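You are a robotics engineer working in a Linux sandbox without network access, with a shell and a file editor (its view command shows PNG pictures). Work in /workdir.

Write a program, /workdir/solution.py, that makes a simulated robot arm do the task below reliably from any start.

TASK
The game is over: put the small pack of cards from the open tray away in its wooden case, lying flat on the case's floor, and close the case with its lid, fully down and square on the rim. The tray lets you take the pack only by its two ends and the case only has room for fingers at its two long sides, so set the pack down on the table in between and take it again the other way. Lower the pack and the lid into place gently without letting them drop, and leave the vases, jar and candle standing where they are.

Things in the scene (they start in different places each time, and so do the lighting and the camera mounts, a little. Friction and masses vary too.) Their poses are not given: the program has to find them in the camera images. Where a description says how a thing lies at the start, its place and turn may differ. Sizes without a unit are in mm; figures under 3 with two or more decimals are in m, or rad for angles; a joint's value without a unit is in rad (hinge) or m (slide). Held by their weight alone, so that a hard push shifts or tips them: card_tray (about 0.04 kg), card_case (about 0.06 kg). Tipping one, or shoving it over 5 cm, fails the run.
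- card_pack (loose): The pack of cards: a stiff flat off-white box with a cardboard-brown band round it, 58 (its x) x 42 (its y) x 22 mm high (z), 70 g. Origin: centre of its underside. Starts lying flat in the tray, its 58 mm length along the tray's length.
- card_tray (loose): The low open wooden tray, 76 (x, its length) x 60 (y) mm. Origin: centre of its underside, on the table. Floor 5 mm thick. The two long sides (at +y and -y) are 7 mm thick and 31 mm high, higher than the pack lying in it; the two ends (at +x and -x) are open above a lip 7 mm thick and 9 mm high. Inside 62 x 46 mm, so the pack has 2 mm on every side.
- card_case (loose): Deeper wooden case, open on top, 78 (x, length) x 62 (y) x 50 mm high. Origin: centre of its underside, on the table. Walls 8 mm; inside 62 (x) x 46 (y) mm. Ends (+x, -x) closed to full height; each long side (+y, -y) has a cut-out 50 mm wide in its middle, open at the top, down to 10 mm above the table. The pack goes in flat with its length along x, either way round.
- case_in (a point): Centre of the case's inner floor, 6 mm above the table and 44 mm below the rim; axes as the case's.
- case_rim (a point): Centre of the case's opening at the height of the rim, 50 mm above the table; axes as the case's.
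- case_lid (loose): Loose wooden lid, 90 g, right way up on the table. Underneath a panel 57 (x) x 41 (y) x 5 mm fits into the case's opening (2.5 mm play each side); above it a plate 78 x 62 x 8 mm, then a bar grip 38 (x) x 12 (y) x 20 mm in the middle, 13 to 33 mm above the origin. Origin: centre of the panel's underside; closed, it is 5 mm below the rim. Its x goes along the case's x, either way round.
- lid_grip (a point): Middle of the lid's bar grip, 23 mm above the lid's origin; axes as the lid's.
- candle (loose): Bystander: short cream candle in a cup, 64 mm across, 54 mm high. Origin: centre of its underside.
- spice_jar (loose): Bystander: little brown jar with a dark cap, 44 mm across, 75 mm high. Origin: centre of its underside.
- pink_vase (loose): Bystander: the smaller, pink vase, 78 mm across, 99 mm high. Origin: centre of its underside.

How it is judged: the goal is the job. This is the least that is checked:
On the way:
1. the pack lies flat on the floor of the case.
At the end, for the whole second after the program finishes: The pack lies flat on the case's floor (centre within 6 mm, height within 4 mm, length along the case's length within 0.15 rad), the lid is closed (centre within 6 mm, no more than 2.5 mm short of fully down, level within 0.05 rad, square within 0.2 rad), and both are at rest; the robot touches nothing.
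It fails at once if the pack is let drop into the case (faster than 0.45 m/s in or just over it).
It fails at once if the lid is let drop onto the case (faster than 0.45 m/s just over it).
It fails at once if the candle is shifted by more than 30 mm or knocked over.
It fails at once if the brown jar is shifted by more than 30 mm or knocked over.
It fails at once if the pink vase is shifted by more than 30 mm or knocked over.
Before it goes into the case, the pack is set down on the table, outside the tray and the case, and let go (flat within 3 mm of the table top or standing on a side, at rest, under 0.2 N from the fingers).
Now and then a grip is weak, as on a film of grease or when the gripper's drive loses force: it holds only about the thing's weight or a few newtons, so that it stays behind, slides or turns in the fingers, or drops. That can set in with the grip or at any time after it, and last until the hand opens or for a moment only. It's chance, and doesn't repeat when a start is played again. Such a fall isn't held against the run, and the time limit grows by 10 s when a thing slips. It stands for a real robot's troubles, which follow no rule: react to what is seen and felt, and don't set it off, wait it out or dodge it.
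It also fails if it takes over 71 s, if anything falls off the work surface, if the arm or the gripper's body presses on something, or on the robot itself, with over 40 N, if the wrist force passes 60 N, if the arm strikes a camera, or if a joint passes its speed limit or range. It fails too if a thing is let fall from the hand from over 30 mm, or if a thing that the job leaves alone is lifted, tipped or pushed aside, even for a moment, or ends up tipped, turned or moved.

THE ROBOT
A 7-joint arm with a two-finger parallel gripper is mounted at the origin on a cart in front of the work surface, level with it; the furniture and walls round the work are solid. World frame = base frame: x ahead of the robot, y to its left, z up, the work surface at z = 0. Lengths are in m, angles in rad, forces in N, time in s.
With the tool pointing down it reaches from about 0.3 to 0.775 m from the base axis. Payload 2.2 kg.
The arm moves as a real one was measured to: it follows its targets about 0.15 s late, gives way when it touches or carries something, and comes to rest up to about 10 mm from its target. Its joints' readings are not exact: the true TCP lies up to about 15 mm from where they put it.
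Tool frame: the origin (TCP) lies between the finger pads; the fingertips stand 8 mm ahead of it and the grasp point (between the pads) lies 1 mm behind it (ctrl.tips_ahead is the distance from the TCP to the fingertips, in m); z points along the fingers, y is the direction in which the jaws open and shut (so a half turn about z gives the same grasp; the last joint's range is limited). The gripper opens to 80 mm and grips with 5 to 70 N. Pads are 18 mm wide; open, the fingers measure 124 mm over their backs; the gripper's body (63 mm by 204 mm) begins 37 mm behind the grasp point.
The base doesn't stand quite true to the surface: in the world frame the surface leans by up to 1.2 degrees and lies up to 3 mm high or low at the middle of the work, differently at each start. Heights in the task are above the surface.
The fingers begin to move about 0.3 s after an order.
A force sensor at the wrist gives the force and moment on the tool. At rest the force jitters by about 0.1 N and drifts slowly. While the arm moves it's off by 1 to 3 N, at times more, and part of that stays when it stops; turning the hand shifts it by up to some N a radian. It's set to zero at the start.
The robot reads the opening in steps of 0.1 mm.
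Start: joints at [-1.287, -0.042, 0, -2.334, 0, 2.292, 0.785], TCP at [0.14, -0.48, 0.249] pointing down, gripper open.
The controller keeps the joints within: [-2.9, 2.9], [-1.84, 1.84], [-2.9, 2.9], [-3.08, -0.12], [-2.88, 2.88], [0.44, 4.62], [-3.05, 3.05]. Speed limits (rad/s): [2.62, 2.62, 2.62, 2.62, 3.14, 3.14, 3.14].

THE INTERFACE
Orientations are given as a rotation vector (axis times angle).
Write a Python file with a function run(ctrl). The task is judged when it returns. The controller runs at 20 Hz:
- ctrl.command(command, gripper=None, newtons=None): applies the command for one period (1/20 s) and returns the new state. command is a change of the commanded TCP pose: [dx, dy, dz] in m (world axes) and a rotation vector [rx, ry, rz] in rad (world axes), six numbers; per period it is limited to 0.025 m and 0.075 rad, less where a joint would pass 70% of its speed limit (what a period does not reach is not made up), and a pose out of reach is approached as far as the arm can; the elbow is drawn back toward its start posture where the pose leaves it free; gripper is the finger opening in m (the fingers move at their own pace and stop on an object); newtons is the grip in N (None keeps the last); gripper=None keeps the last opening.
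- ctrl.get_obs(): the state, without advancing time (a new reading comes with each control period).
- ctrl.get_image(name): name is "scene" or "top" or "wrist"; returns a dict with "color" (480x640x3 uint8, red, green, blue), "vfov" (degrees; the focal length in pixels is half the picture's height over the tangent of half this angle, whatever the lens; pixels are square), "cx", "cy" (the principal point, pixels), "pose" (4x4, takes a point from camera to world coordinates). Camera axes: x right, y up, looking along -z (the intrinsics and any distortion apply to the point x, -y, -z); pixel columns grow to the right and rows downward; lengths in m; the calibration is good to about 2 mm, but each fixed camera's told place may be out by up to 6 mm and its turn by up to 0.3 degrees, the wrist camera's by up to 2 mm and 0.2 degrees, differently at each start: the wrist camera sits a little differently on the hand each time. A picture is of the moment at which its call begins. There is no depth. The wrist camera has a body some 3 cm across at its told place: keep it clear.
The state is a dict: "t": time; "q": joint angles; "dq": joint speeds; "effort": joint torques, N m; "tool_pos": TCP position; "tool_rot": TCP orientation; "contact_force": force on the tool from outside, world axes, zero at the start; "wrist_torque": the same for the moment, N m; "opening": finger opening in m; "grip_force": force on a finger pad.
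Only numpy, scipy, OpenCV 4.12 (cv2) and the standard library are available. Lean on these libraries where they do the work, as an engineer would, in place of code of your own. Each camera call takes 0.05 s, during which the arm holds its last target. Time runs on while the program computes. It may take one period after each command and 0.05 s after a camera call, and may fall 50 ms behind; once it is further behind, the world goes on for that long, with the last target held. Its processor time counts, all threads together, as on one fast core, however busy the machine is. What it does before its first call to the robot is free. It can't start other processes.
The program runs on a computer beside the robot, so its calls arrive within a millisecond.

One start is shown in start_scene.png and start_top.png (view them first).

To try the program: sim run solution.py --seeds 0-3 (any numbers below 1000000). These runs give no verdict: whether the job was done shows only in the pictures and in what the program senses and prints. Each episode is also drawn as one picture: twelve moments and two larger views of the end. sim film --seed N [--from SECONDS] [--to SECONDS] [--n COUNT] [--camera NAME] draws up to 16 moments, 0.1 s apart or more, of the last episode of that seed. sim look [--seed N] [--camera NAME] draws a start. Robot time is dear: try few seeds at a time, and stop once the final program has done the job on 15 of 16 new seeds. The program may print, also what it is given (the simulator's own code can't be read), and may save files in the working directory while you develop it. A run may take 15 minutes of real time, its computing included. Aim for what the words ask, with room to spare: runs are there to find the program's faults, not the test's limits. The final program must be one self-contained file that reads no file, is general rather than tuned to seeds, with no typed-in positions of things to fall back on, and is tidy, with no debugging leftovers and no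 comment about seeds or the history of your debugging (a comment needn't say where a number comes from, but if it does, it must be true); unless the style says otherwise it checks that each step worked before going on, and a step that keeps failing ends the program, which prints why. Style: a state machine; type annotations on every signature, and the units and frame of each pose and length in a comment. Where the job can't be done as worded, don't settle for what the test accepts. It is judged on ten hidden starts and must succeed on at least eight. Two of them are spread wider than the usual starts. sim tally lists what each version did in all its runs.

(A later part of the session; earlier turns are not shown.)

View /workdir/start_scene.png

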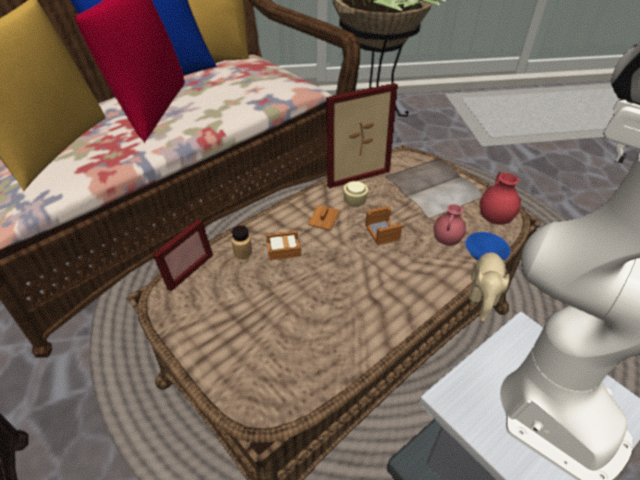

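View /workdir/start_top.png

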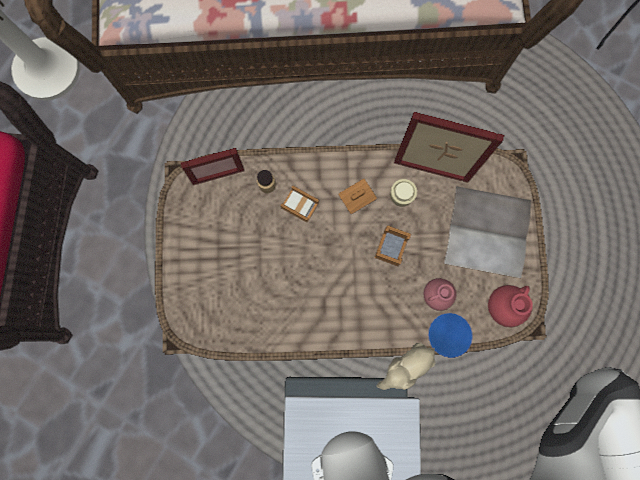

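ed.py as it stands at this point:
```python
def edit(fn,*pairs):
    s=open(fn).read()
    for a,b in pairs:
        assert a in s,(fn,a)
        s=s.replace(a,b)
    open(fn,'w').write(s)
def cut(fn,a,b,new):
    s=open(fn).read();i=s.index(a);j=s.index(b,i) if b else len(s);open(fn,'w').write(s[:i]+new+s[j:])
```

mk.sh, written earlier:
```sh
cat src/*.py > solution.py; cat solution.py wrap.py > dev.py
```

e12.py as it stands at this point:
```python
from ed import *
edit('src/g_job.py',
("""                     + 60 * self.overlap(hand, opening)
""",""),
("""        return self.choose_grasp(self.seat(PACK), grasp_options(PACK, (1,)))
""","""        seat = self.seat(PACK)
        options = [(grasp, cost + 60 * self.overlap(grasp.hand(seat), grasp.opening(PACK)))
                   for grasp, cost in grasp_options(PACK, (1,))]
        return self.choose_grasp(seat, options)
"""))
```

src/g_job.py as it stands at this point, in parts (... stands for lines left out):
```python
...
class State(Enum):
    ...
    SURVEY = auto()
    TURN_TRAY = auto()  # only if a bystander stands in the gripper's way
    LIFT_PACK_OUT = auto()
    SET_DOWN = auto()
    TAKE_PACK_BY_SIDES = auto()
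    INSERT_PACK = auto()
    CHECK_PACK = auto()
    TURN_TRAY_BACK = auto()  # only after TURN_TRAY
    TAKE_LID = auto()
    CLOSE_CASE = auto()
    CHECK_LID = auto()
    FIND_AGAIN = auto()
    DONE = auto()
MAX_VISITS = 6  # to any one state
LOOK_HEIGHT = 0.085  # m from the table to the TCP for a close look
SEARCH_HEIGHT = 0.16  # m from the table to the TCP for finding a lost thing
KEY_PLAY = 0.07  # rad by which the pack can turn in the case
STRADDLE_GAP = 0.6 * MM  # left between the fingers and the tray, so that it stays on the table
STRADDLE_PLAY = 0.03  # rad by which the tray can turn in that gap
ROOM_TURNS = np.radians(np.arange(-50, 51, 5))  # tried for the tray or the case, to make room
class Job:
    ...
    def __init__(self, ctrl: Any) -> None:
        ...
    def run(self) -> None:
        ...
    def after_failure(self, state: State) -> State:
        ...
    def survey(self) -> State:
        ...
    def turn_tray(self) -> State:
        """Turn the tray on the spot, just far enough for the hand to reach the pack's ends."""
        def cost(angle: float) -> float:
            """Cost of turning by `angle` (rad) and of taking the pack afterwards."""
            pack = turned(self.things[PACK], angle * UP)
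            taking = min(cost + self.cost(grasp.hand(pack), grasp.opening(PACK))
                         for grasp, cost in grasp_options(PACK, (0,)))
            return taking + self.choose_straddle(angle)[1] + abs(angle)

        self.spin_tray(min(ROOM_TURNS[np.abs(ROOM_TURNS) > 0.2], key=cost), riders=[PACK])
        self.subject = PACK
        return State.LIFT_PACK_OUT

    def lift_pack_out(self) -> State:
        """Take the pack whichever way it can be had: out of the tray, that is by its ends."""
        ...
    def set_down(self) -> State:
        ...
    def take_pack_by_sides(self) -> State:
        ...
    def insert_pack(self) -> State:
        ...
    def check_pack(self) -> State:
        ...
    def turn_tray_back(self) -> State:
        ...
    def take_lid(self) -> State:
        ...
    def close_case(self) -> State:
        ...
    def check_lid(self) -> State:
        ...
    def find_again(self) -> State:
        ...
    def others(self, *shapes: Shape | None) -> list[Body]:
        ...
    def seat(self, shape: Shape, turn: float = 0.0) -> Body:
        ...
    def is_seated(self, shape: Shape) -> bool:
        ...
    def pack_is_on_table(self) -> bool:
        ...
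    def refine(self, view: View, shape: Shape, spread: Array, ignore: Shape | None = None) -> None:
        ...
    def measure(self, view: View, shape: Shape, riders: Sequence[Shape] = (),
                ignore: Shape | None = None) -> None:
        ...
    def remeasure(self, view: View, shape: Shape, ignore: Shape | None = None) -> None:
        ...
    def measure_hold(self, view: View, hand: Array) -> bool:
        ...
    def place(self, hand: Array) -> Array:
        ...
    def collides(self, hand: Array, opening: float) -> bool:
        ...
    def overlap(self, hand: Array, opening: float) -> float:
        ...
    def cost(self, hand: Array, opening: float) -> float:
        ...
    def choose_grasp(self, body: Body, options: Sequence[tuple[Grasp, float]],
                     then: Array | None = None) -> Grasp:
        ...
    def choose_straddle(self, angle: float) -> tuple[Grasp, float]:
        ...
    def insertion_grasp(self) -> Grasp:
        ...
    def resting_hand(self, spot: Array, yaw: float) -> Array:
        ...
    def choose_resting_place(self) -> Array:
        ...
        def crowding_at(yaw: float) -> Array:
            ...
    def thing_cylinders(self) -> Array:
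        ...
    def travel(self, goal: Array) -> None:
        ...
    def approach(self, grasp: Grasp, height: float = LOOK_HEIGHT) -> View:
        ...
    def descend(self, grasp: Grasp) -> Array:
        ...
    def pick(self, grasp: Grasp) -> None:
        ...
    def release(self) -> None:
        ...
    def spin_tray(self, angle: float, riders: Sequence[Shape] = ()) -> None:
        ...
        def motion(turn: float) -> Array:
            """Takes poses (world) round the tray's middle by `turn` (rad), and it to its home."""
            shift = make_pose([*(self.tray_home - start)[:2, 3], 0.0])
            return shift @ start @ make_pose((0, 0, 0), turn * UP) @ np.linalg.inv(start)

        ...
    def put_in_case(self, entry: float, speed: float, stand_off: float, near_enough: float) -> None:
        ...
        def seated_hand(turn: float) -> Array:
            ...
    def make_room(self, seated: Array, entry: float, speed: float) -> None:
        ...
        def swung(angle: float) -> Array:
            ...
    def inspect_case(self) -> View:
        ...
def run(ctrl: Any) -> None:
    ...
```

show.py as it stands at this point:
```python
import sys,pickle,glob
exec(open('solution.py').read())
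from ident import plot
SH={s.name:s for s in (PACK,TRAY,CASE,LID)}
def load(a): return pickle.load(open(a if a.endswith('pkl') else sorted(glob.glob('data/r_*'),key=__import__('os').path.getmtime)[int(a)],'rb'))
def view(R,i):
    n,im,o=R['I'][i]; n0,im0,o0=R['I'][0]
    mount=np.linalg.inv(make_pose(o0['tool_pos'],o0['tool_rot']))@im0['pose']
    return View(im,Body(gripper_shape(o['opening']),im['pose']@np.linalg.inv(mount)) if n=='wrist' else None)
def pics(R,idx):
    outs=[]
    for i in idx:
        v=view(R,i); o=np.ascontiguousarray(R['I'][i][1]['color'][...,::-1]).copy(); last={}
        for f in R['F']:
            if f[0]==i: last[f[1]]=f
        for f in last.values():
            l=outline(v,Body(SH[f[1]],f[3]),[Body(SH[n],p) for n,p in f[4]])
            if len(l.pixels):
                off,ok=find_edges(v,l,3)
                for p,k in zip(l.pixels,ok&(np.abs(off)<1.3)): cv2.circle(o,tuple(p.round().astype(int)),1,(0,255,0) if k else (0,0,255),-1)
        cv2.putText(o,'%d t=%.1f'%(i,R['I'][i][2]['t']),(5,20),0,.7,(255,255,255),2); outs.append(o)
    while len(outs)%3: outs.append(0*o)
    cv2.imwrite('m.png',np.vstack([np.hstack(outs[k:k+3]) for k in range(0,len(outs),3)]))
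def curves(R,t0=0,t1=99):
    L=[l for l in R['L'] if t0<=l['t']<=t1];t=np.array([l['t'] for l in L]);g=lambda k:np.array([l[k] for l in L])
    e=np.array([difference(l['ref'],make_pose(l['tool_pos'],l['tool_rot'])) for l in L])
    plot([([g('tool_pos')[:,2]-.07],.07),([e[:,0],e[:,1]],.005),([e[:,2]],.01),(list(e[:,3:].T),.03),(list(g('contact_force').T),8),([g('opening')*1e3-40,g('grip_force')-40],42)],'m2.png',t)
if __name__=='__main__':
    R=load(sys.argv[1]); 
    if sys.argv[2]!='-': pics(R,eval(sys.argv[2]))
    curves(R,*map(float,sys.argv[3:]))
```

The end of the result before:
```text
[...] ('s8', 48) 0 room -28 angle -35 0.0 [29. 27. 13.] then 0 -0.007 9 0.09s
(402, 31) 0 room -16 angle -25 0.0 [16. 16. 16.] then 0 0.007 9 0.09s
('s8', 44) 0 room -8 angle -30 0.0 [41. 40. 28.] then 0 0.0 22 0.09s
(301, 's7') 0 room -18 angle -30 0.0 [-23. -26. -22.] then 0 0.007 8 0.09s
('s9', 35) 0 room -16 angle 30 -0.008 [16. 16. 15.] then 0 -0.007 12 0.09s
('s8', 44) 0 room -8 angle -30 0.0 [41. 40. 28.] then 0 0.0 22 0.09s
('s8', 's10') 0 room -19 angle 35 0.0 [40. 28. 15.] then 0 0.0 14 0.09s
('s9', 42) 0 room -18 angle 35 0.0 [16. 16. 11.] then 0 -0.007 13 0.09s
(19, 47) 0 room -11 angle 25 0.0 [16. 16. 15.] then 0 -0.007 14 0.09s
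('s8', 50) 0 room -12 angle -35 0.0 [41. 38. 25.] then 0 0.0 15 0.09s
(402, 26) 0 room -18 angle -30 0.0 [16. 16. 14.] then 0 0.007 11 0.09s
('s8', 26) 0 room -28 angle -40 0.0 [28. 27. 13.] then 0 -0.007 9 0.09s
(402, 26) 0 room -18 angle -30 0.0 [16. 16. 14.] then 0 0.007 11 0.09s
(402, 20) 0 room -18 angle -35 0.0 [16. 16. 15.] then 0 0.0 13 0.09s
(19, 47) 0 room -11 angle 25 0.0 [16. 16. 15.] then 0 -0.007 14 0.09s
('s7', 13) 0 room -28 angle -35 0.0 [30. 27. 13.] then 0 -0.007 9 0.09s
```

```bash
cd /workdir && python3 - <<'X'
from ed import *
edit('src/g_job.py',("""        def cost(angle: float) -> float:
            \"\"\"Cost of turning""","""        def total(angle: float) -> float:
            \"\"\"Cost of turning"""),("> 0.2], key=cost)","> 0.2], key=total)"),
("Takes poses (world) round the tray's middle by `turn` (rad), and it to its home.","World transform that turns the tray by `turn` (rad) and keeps it on its spot."))
X
sh mk.sh; sim run dev.py --seeds 402; sim tally | tail -2;  python3 show.py -1 "[2,3,4,11,12]" 4 18
```

View /workdir/m.png

View /workdir/m2.png

```text
seed 402: ran (76.76 s, 2.61 s of it while the program computed)
  peaks (forces smoothed over 0.04 s; joint_speed as a share of its limit): {'wrist_N': 3.99, 'joint_speed': 0.46}
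  printed:
      0.1 s  SURVEY
      0.6 s  LIFT_PACK_OUT
      0.6 s  TURN_TRAY
                fit 2 tray [0.7 3.1 6.4] [1.7 2.4 0.3] 0.84 156
                lower: end 0.2  2.4s  maxlat 1.4  rot [0.2 0.  0.7] F [ 0.2  0.1 -0.2  0.1]
                fit 3 tray [-0.1 -1.9 -1.9] [-1.3 -1.   0.2] 0.68 121
     11.1 s  LIFT_PACK_OUT
                seat pack [186.8 153.8  -1.6] tilt 2.6 yaw 9.8
                grasp Grasp(axis=0, side=1, slide=0.0, lift=0.006) yaw -68 crowd 0.24
                lower: end 0.1  2.4s  maxlat 1.6  rot [-0.1 -0.1 -0.6] F [0.2 0.2 0.2 0.4]
             pack: it slipped out of the fingers
     17.6 s  FIND_AGAIN
                fit 5 tray [ 1.9 -1.1  1.3] [-0.7 -0.9  0.7] 0.66 187
                seat pack [188.3 150.7  -0.6] tilt 3.8 yaw 10.3
     21.5 s  LIFT_PACK_OUT
                seat pack [188.  153.5  -1.6] tilt 2.7 yaw 10.3
                grasp Grasp(axis=0, side=1, slide=0.0, lift=0.006) yaw -67 crowd 0.25
                lower: end 0.1  2.6s  maxlat 1.6  rot [-0.  -0.1  0. ] F [ 0.1 -0.2  0.1  0.3]
     27.1 s  SET_DOWN
                lower: end -2.4  1.7s  maxlat 3.9  rot [0.  0.1 0.1] F [-0.5 -0.8  5.9  1. ]
     32.3 s  TAKE_PACK_BY_SIDES
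                grasp Grasp(axis=1, side=1, slide=0.0, lift=0.006) yaw 13 crowd 0.00
                lower: end 0.3  2.0s  maxlat 0.8  rot [0.2 0.1 0.1] F [0.4 0.5 0.1 0.2]
     38.2 s  INSERT_PACK
                lower: end 43.8  2.5s  maxlat 1.3  rot [0.3 0.1 0. ] F [1.2 1.8 2.8 4.2]
             pack: caught 43.8 mm above its seat
                lower: end 0.9  4.1s  maxlat 1.0  rot [0.1 0.1 0.4] F [-0.5 -0.8  3.1  2.3]
     49.2 s  CHECK_PACK
                seat pack [ 0.5 -1.1 -0.1] tilt 0.0 yaw -0.3
     50.7 s  TURN_TRAY_BACK
                lower: end 0.2  2.5s  maxlat 2.2  rot [ 0.2 -0.  -0.1] F [ 0.  -0.2 -0.2  0.1]
     58.3 s  TAKE_LID
                grasp Grasp(axis=1, side=-1, slide=0.0, lift=0.003) yaw 108 crowd 0.12
                lower: end 0.2  2.2s  maxlat 0.4  rot [-0.  -0.   0.2] F [ 0.1  0.5 -0.1 -0.1]
     64.2 s  CLOSE_CASE
                lower: end 0.8  2.0s  maxlat 1.8  rot [ 0.2 -0.   0.5] F [-0.8 -0.7  3.   2.1]
     70.3 s  CHECK_LID
                seat lid [ 1.9 -1.4  1. ] tilt 0.2 yaw -0.5
     71.6 s  Done: the pack is in the case, the lid closed.
       moved: candle jar vase [0. 0. 0.] tray 1.0
    data/r_8241935382.pkl weak at [17.0, 64.5]
seed 402 drawn, picture: /workdir/pics/film_52_402.png
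1 run
version 22, dev.py: 1 runs, on seeds 402; peak wrist force 4 N, highest fall 0 mm, largest shift of a thing to be left alone 0 mm
The program as it stands hasn't run.
```

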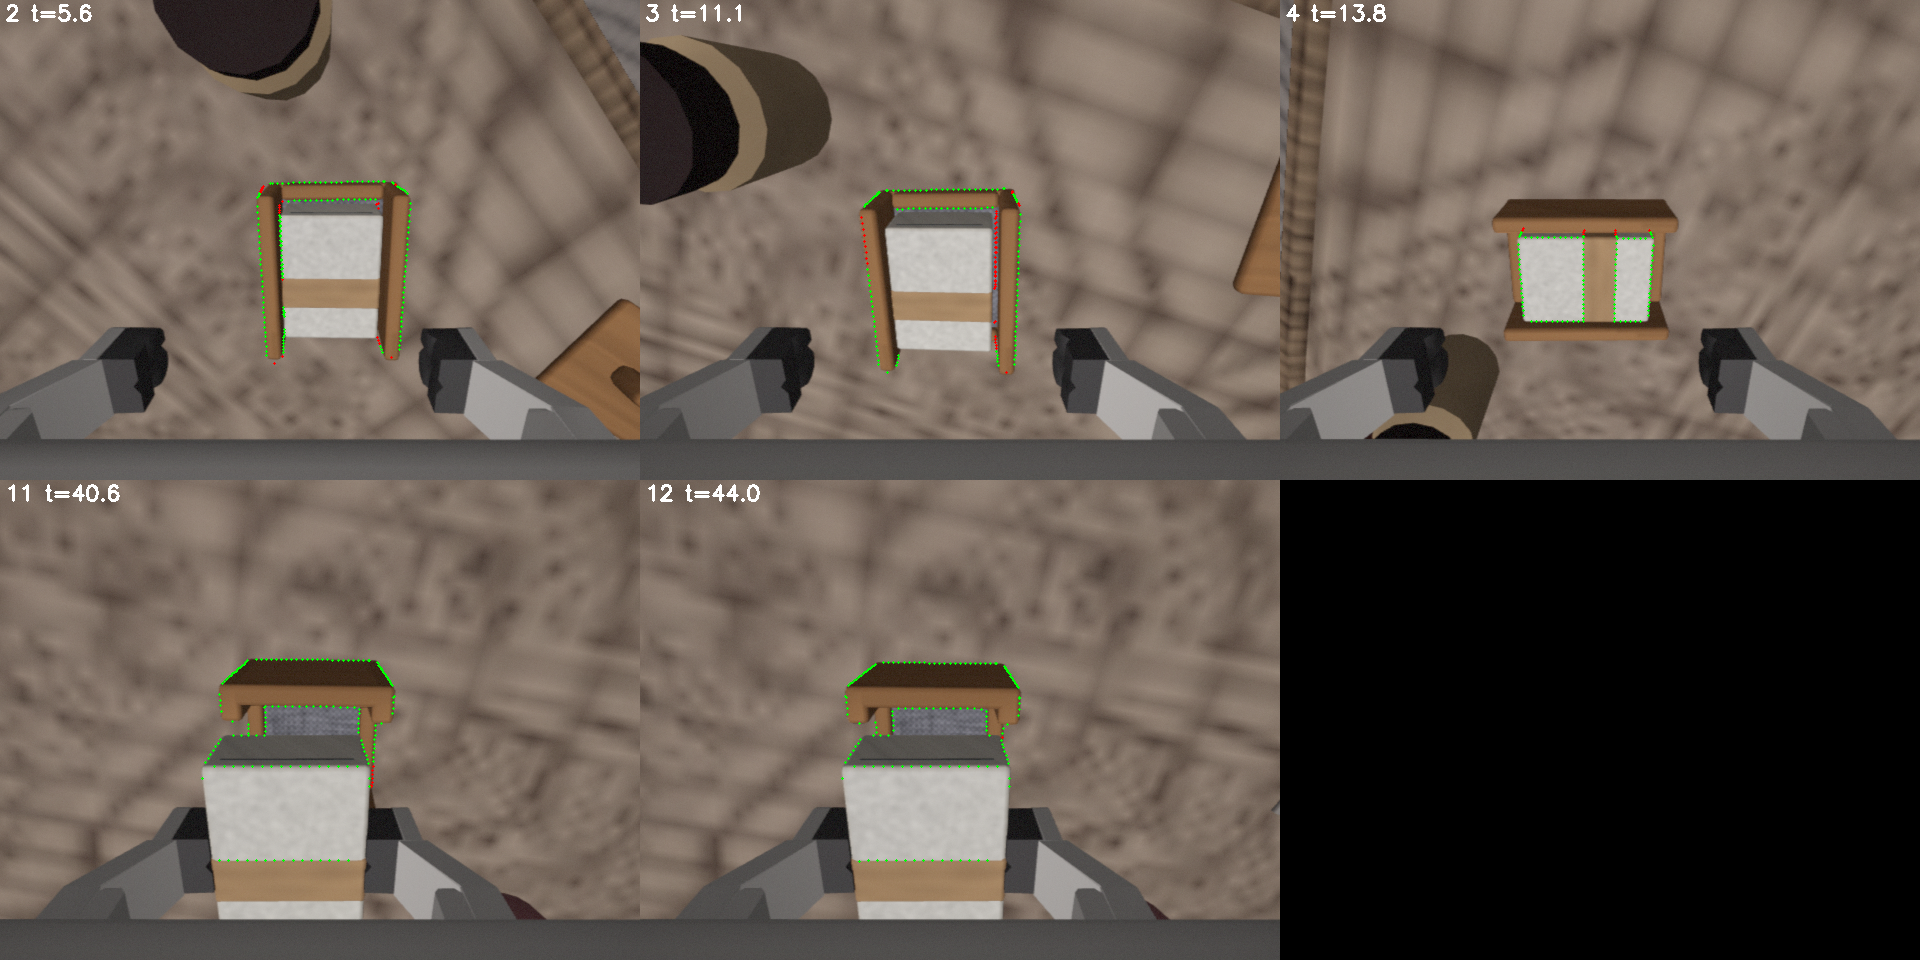

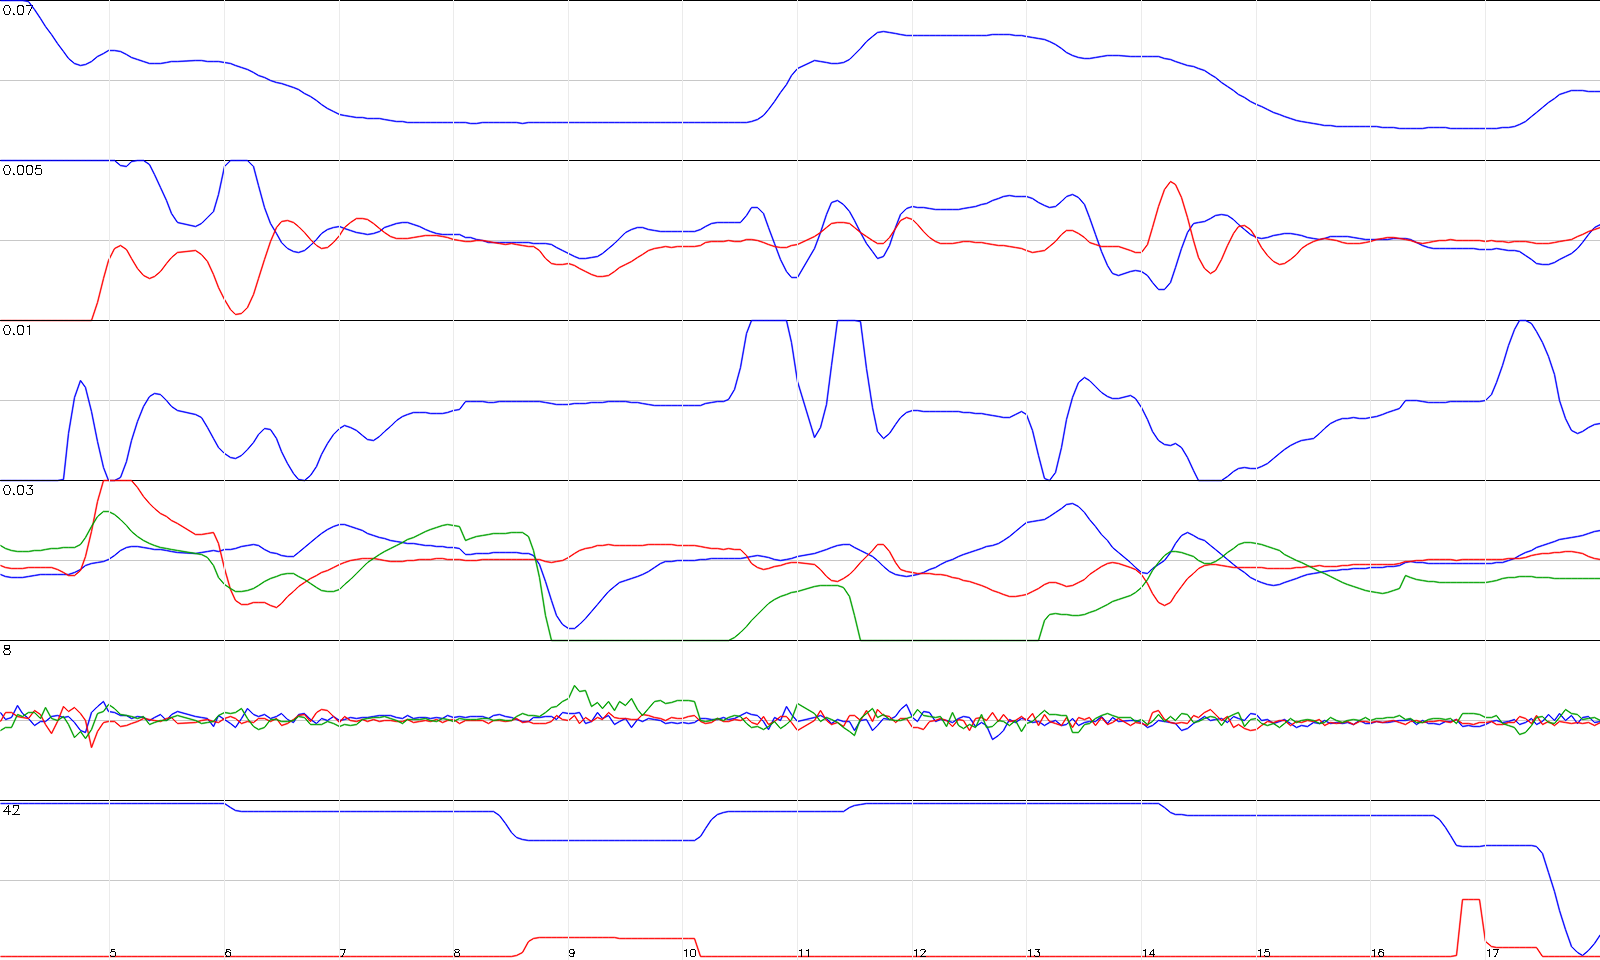

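```bash
cd /workdir && cat > a4.py <<'X'
exec(open('show.py').read().split("if __name__")[0])
np.set_printoptions(precision=2,suppress=True,linewidth=170)
R=load('data/r_8241935382.pkl'); L=R['L']
print([(round(l['t'],2),round(l['opening']*1e3,1),round(l['grip_force'],1)) for l in L if 8.4<l['t']<10.3][::4]); print([(round(l['t'],2),round(l['opening']*1e3,1),round(l['grip_force'],1)) for l in L if 55<l['t']<58][::5]);print([round(l['opening']*1e3,1) for l in L if 28<l['t']<28.2 or 40<l['t']<40.2])
for f in R['F']:
    if f[1]=='tray' and f[0]>1:
        v=view(R,f[0]); T=Body(TRAY,f[3]); oth={n:Body(SH[n],p) for n,p in f[4]}
        print(f[0],'%.2f'%f[5],T.pose[:3,3]*1e3,np.degrees([T.pose[0,2],T.pose[1,2],yaw_of(T.pose)]))
        if f[0] in (2,3):
            P=oth['pack'] if f[0]==3 else Body(PACK,f[3]@np.linalg.inv(f[2])@oth['pack'].pose)
            if f[0]==3: T=Body(TRAY,f[2])
            a=fit_outline(v,P,[T],NUDGED,(12,6,3)); b=fit_outline(v,T,[a.body],NUDGED,(12,6,3)); T=b.body
            print('    pack %.2f tray %.2f'%(a.support,b.support),T.pose[:3,3]*1e3,np.degrees([T.pose[0,2],T.pose[1,2],yaw_of(T.pose)]))
for f in R['F']:
    if f[0] in (11,12,13) :
        h=view(R,f[0]).occluders[0].pose; print(f[0],f[1],'%.2f'%f[5],f[3][:3,3]*1e3,np.degrees([f[3][0,2],f[3][1,2],yaw_of(f[3])]),'in hand',(np.linalg.inv(h)@f[3])[:3,3]*1e3)
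C=[f[3] for f in R['F'] if f[0]==11 and f[1]=='case'][-1]; H=np.linalg.inv(view(R,11).occluders[0].pose)@[f[3] for f in R['F'] if f[0]==11 and f[1]=='pack'][-1]
for l in L:
    if 40.6<l['t']<48.3 and round(l['t']*20)%3==0:
        e=np.linalg.inv(C)@make_pose(l['tool_pos'],l['tool_rot'])@H; print('%.2f'%l['t'],e[:3,3]*1e3,np.degrees([e[0,2],e[1,2],wrap(yaw_of(e),np.pi)]),l['contact_force'],l['wrist_torque'])
X
python3 a4.py
```

```text
[(8.45, 69.8, 0.0), (8.65, 60.9, 7.8), (8.85, 60.9, 9.9), (9.05, 60.9, 10.1), (9.25, 60.9, 9.9), (9.45, 60.9, 9.5), (9.65, 60.9, 9.5), (9.85, 60.9, 9.5), (10.05, 60.9, 9.5), (10.25, 71.7, 0.0)]
[(55.01, 76.0, 0.0), (55.26, 76.0, 0.0), (55.51, 76.0, 0.0), (55.76, 69.8, 0.0), (56.01, 60.7, 0.0), (56.26, 60.6, 0.1), (56.51, 60.6, 0.1), (56.76, 60.6, 0.0), (57.01, 60.6, 0.2), (57.26, 60.6, 0.2), (57.51, 71.5, 0.0), (57.76, 76.0, 0.0)]
[57.7, 57.7, 57.7, 57.7, 41.7, 41.7, 41.7, 41.7]
2 0.84 [623.67 148.56   6.44] [   2.35   -1.67 -127.59]
    pack 0.85 tray 0.84 [623.9  148.32   6.17] [   1.79   -1.23 -127.58]
3 0.68 [623.53 146.7    4.57] [   1.36   -0.33 -157.38]
    pack 0.88 tray 0.70 [623.55 146.71   4.63] [   1.33   -0.33 -157.36]
5 0.66 [625.42 145.59   5.9 ] [   0.43    0.38 -156.67]
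5 0.99 [625.41 145.48   5.51] [  -0.42    1.12 -156.79]
14 0.91 [625.01 146.12   6.01] [  -1.4     1.54 -156.95]
15 0.91 [624.62 147.22   6.02] [  -1.45    1.56 -129.87]
19 0.98 [612.96 155.48  -0.01] [  -0.01    0.01 -127.86]
19 0.98 [612.96 155.48  -0.01] [  -0.01    0.01 -127.86]
11 case 0.96 [476.73 -44.51   4.63] [-1.36  1.28 13.06] in hand [-0.09  5.07 86.52]
11 pack 1.00 [474.34 -39.89  74.41] [  -0.19   -0.41 -166.78] in hand [-0.81  0.17 16.73]
11 case 0.96 [476.74 -44.52   4.63] [-1.37  1.3  13.07] in hand [-0.08  5.09 86.52]
12 case 0.99 [476.88 -45.04   4.55] [-1.41  1.29 13.42] in hand [-1.79 -1.12 86.25]
12 pack 1.00 [475.86 -44.37  74.06] [  -1.5     0.68 -166.37] in hand [-0.83  0.05 16.74]
12 case 0.99 [476.88 -45.04   4.56] [-1.41  1.29 13.42] in hand [-1.79 -1.11 86.24]
13 case 0.96 [477.14 -45.5    5.16] [-1.2   1.45 13.46] in hand [ 2.45  0.8  85.84]
13 pack 1.00 [477.75 -46.25  11.14] [  -1.21    1.42 -166.88] in hand [ 2.85  1.71 79.87]
40.81 [ 0.21  2.78 70.08] [ 0.73 -1.91 -0.01] [ 0.06 -0.1  -0.43] [0.04 0.02 0.02]
40.96 [ 0.01  0.26 69.71] [ 0.81 -1.31 -0.59] [0.7  0.49 0.1 ] [0.05 0.04 0.  ]
41.11 [ 0.53 -2.7  65.03] [ 0.65 -0.13 -0.94] [ 0.16 -0.07 -0.13] [0.05 0.03 0.  ]
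41.26 [ 1.45 -1.9  59.39] [ 0.46  0.26 -0.79] [ 0.37  0.04 -1.19] [0.11 0.06 0.  ]
41.41 [ 3.07 -2.12 58.01] [ 0.34  0.31 -0.75] [ 0.26 -0.47 -0.87] [ 0.1   0.04 -0.01]
41.56 [ 3.74 -2.34 57.53] [ 0.31  0.32 -0.75] [ 0.2  -0.13 -0.16] [0.09 0.03 0.01]
41.71 [ 3.17 -2.14 55.6 ] [ 0.4   0.3  -0.74] [-0.08 -0.27 -0.38] [0.09 0.06 0.01]
41.86 [ 3.05 -2.07 54.35] [ 0.38  0.3  -0.73] [ 0.23 -0.07 -0.36] [ 0.09  0.05 -0.  ]
42.01 [ 3.21 -2.09 54.04] [ 0.33  0.32 -0.73] [ 0.25  0.21 -0.51] [ 0.08  0.05 -0.01]
42.16 [ 3.27 -2.11 53.71] [ 0.3   0.33 -0.73] [ 0.47  0.21 -0.4 ] [ 0.09  0.05 -0.  ]
42.31 [ 3.14 -2.05 52.84] [ 0.3   0.33 -0.66] [ 0.44 -0.09 -0.54] [0.08 0.04 0.  ]
42.46 [ 2.6  -1.87 51.7 ] [ 0.28  0.33 -0.48] [-0.1  -0.39 -0.31] [0.09 0.06 0.  ]
42.61 [ 1.86 -2.07 50.91] [ 0.24  0.33 -0.31] [-0.34 -0.29 -0.16] [0.1  0.06 0.01]
42.76 [ 1.38 -2.37 50.52] [ 0.18  0.34 -0.17] [-0.03 -0.36  0.09] [0.11 0.04 0.01]
42.91 [ 1.39 -2.25 50.4 ] [ 0.1   0.33 -0.08] [ 0.12 -0.65  0.23] [0.03 0.07 0.01]
43.06 [ 1.42 -2.26 50.15] [ 0.02  0.31 -0.03] [-0.12 -0.69  1.77] [-0.02  0.12 -0.02]
43.21 [ 1.58 -2.24 49.49] [-0.1   0.31 -0.01] [-0.51 -0.3   2.55] [ 0.03  0.02 -0.02]
43.36 [ 0.62 -1.55 48.39] [0.03 0.25 0.04] [-0.05 -0.42 -0.7 ] [0.09 0.07 0.01]
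43.51 [-0.01 -1.16 49.03] [0.02 0.2  0.24] [ 0.35 -0.29 -0.84] [0.09 0.05 0.01]
43.66 [-0.55 -1.46 54.34] [-0.11  0.06  0.55] [ 0.09 -0.84 -0.06] [ 0.08  0.09 -0.  ]
43.81 [ 0.06 -1.92 62.86] [-0.25 -0.21  0.74] [-0.13  0.27 -1.45] [0.08 0.06 0.01]
43.96 [ 0.47 -1.68 69.44] [-0.29 -0.37  0.71] [ 0.18 -0.43 -0.39] [ 0.07  0.06 -0.01]
44.25 [-0.3  -1.19 70.74] [-0.19 -0.41  0.73] [ 0.28 -0.4  -0.65] [0.07 0.07 0.  ]
44.40 [-0.76 -0.99 69.21] [-0.13 -0.41  0.8 ] [ 0.42 -0.53 -0.28] [0.07 0.07 0.01]
44.55 [-1.09 -0.76 65.07] [-0.13 -0.31  1.06] [-0.27 -0.03 -0.75] [ 0.06  0.07 -0.02]
44.70 [-0.21 -1.01 61.97] [-0.19 -0.24  1.2 ] [ 0.59 -0.41 -0.82] [ 0.09  0.09 -0.  ]
44.85 [ 1.42 -2.07 59.7 ] [-0.18 -0.17  1.25] [ 0.17 -0.57 -0.55] [0.07 0.06 0.01]
45.00 [ 2.19 -2.93 56.75] [-0.1  -0.11  1.11] [ 0.42 -0.27 -0.55] [0.08 0.04 0.01]
45.15 [ 1.56 -2.8  53.68] [ 0.02 -0.08  0.9 ] [ 0.35 -0.35 -0.94] [0.09 0.07 0.  ]
45.30 [ 1.67 -2.68 53.16] [ 0.   -0.01  0.74] [ 0.14 -0.45 -0.6 ] [0.08 0.06 0.  ]
45.45 [ 1.89 -2.48 53.22] [-0.02  0.06  0.63] [ 0.07 -0.38 -0.7 ] [0.09 0.06 0.01]
45.60 [ 1.9  -2.39 53.13] [-0.01  0.11  0.55] [ 0.14 -0.54 -0.32] [0.08 0.07 0.01]
45.75 [ 1.72 -2.39 52.3 ] [0.01 0.14 0.49] [ 0.54 -0.59 -0.75] [0.08 0.07 0.01]
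45.90 [ 1.51 -2.29 50.94] [0.02 0.16 0.46] [-0.25 -0.11 -0.61] [0.09 0.06 0.  ]
46.05 [ 1.48 -2.13 49.9 ] [0.   0.18 0.42] [-0.13 -0.41 -0.62] [ 0.1   0.05 -0.01]
46.20 [ 1.49 -2.02 48.62] [-0.04  0.21  0.35] [ 0.32 -0.18 -0.67] [0.08 0.05 0.  ]
46.35 [ 0.97 -1.81 45.45] [-0.04  0.24  0.23] [ 0.25 -0.66 -0.42] [0.08 0.05 0.01]
46.50 [ 0.27 -1.38 41.15] [-0.03  0.25  0.12] [ 0.22 -0.17 -0.53] [0.09 0.07 0.02]
46.65 [-0.24 -1.08 37.44] [-0.06  0.27  0.04] [ 0.11 -0.18 -0.55] [0.1  0.07 0.01]
46.80 [-0.29 -1.02 34.64] [-0.11  0.29 -0.01] [ 0.17  0.03 -0.84] [0.09 0.06 0.01]
46.95 [ 0.   -1.08 31.74] [-0.11  0.3  -0.02] [ 0.59 -0.44 -0.52] [ 0.09  0.08 -0.  ]
47.10 [ 0.13 -1.03 28.1 ] [-0.09  0.29 -0.  ] [-0.42 -0.84 -0.87] [ 0.1   0.06 -0.  ]
47.25 [ 0.17 -0.96 24.13] [-0.07  0.28  0.02] [ 0.72 -1.02 -0.58] [ 0.08  0.06 -0.  ]
47.40 [ 0.27 -0.9  20.41] [-0.06  0.28  0.04] [ 0.6   0.02 -0.38] [0.09 0.07 0.01]
47.55 [ 0.34 -0.85 16.99] [-0.06  0.28  0.05] [-0.18 -0.03 -1.07] [0.1  0.06 0.  ]
47.70 [ 0.25 -0.74 13.58] [-0.06  0.28  0.07] [ 0.23 -0.31 -0.61] [0.09 0.08 0.  ]
47.85 [ 0.07 -0.6  10.43] [-0.04  0.27  0.09] [ 0.26 -0.26 -1.04] [0.09 0.07 0.01]
48.00 [ 0.17 -0.58  8.23] [-0.05  0.27  0.1 ] [ 0.36 -0.18 -0.96] [ 0.1   0.07 -0.  ]
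48.15 [ 0.45 -0.63  6.77] [-0.1   0.28  0.11] [-0.53 -0.01  3.14] [0.15 0.31 0.01]
```

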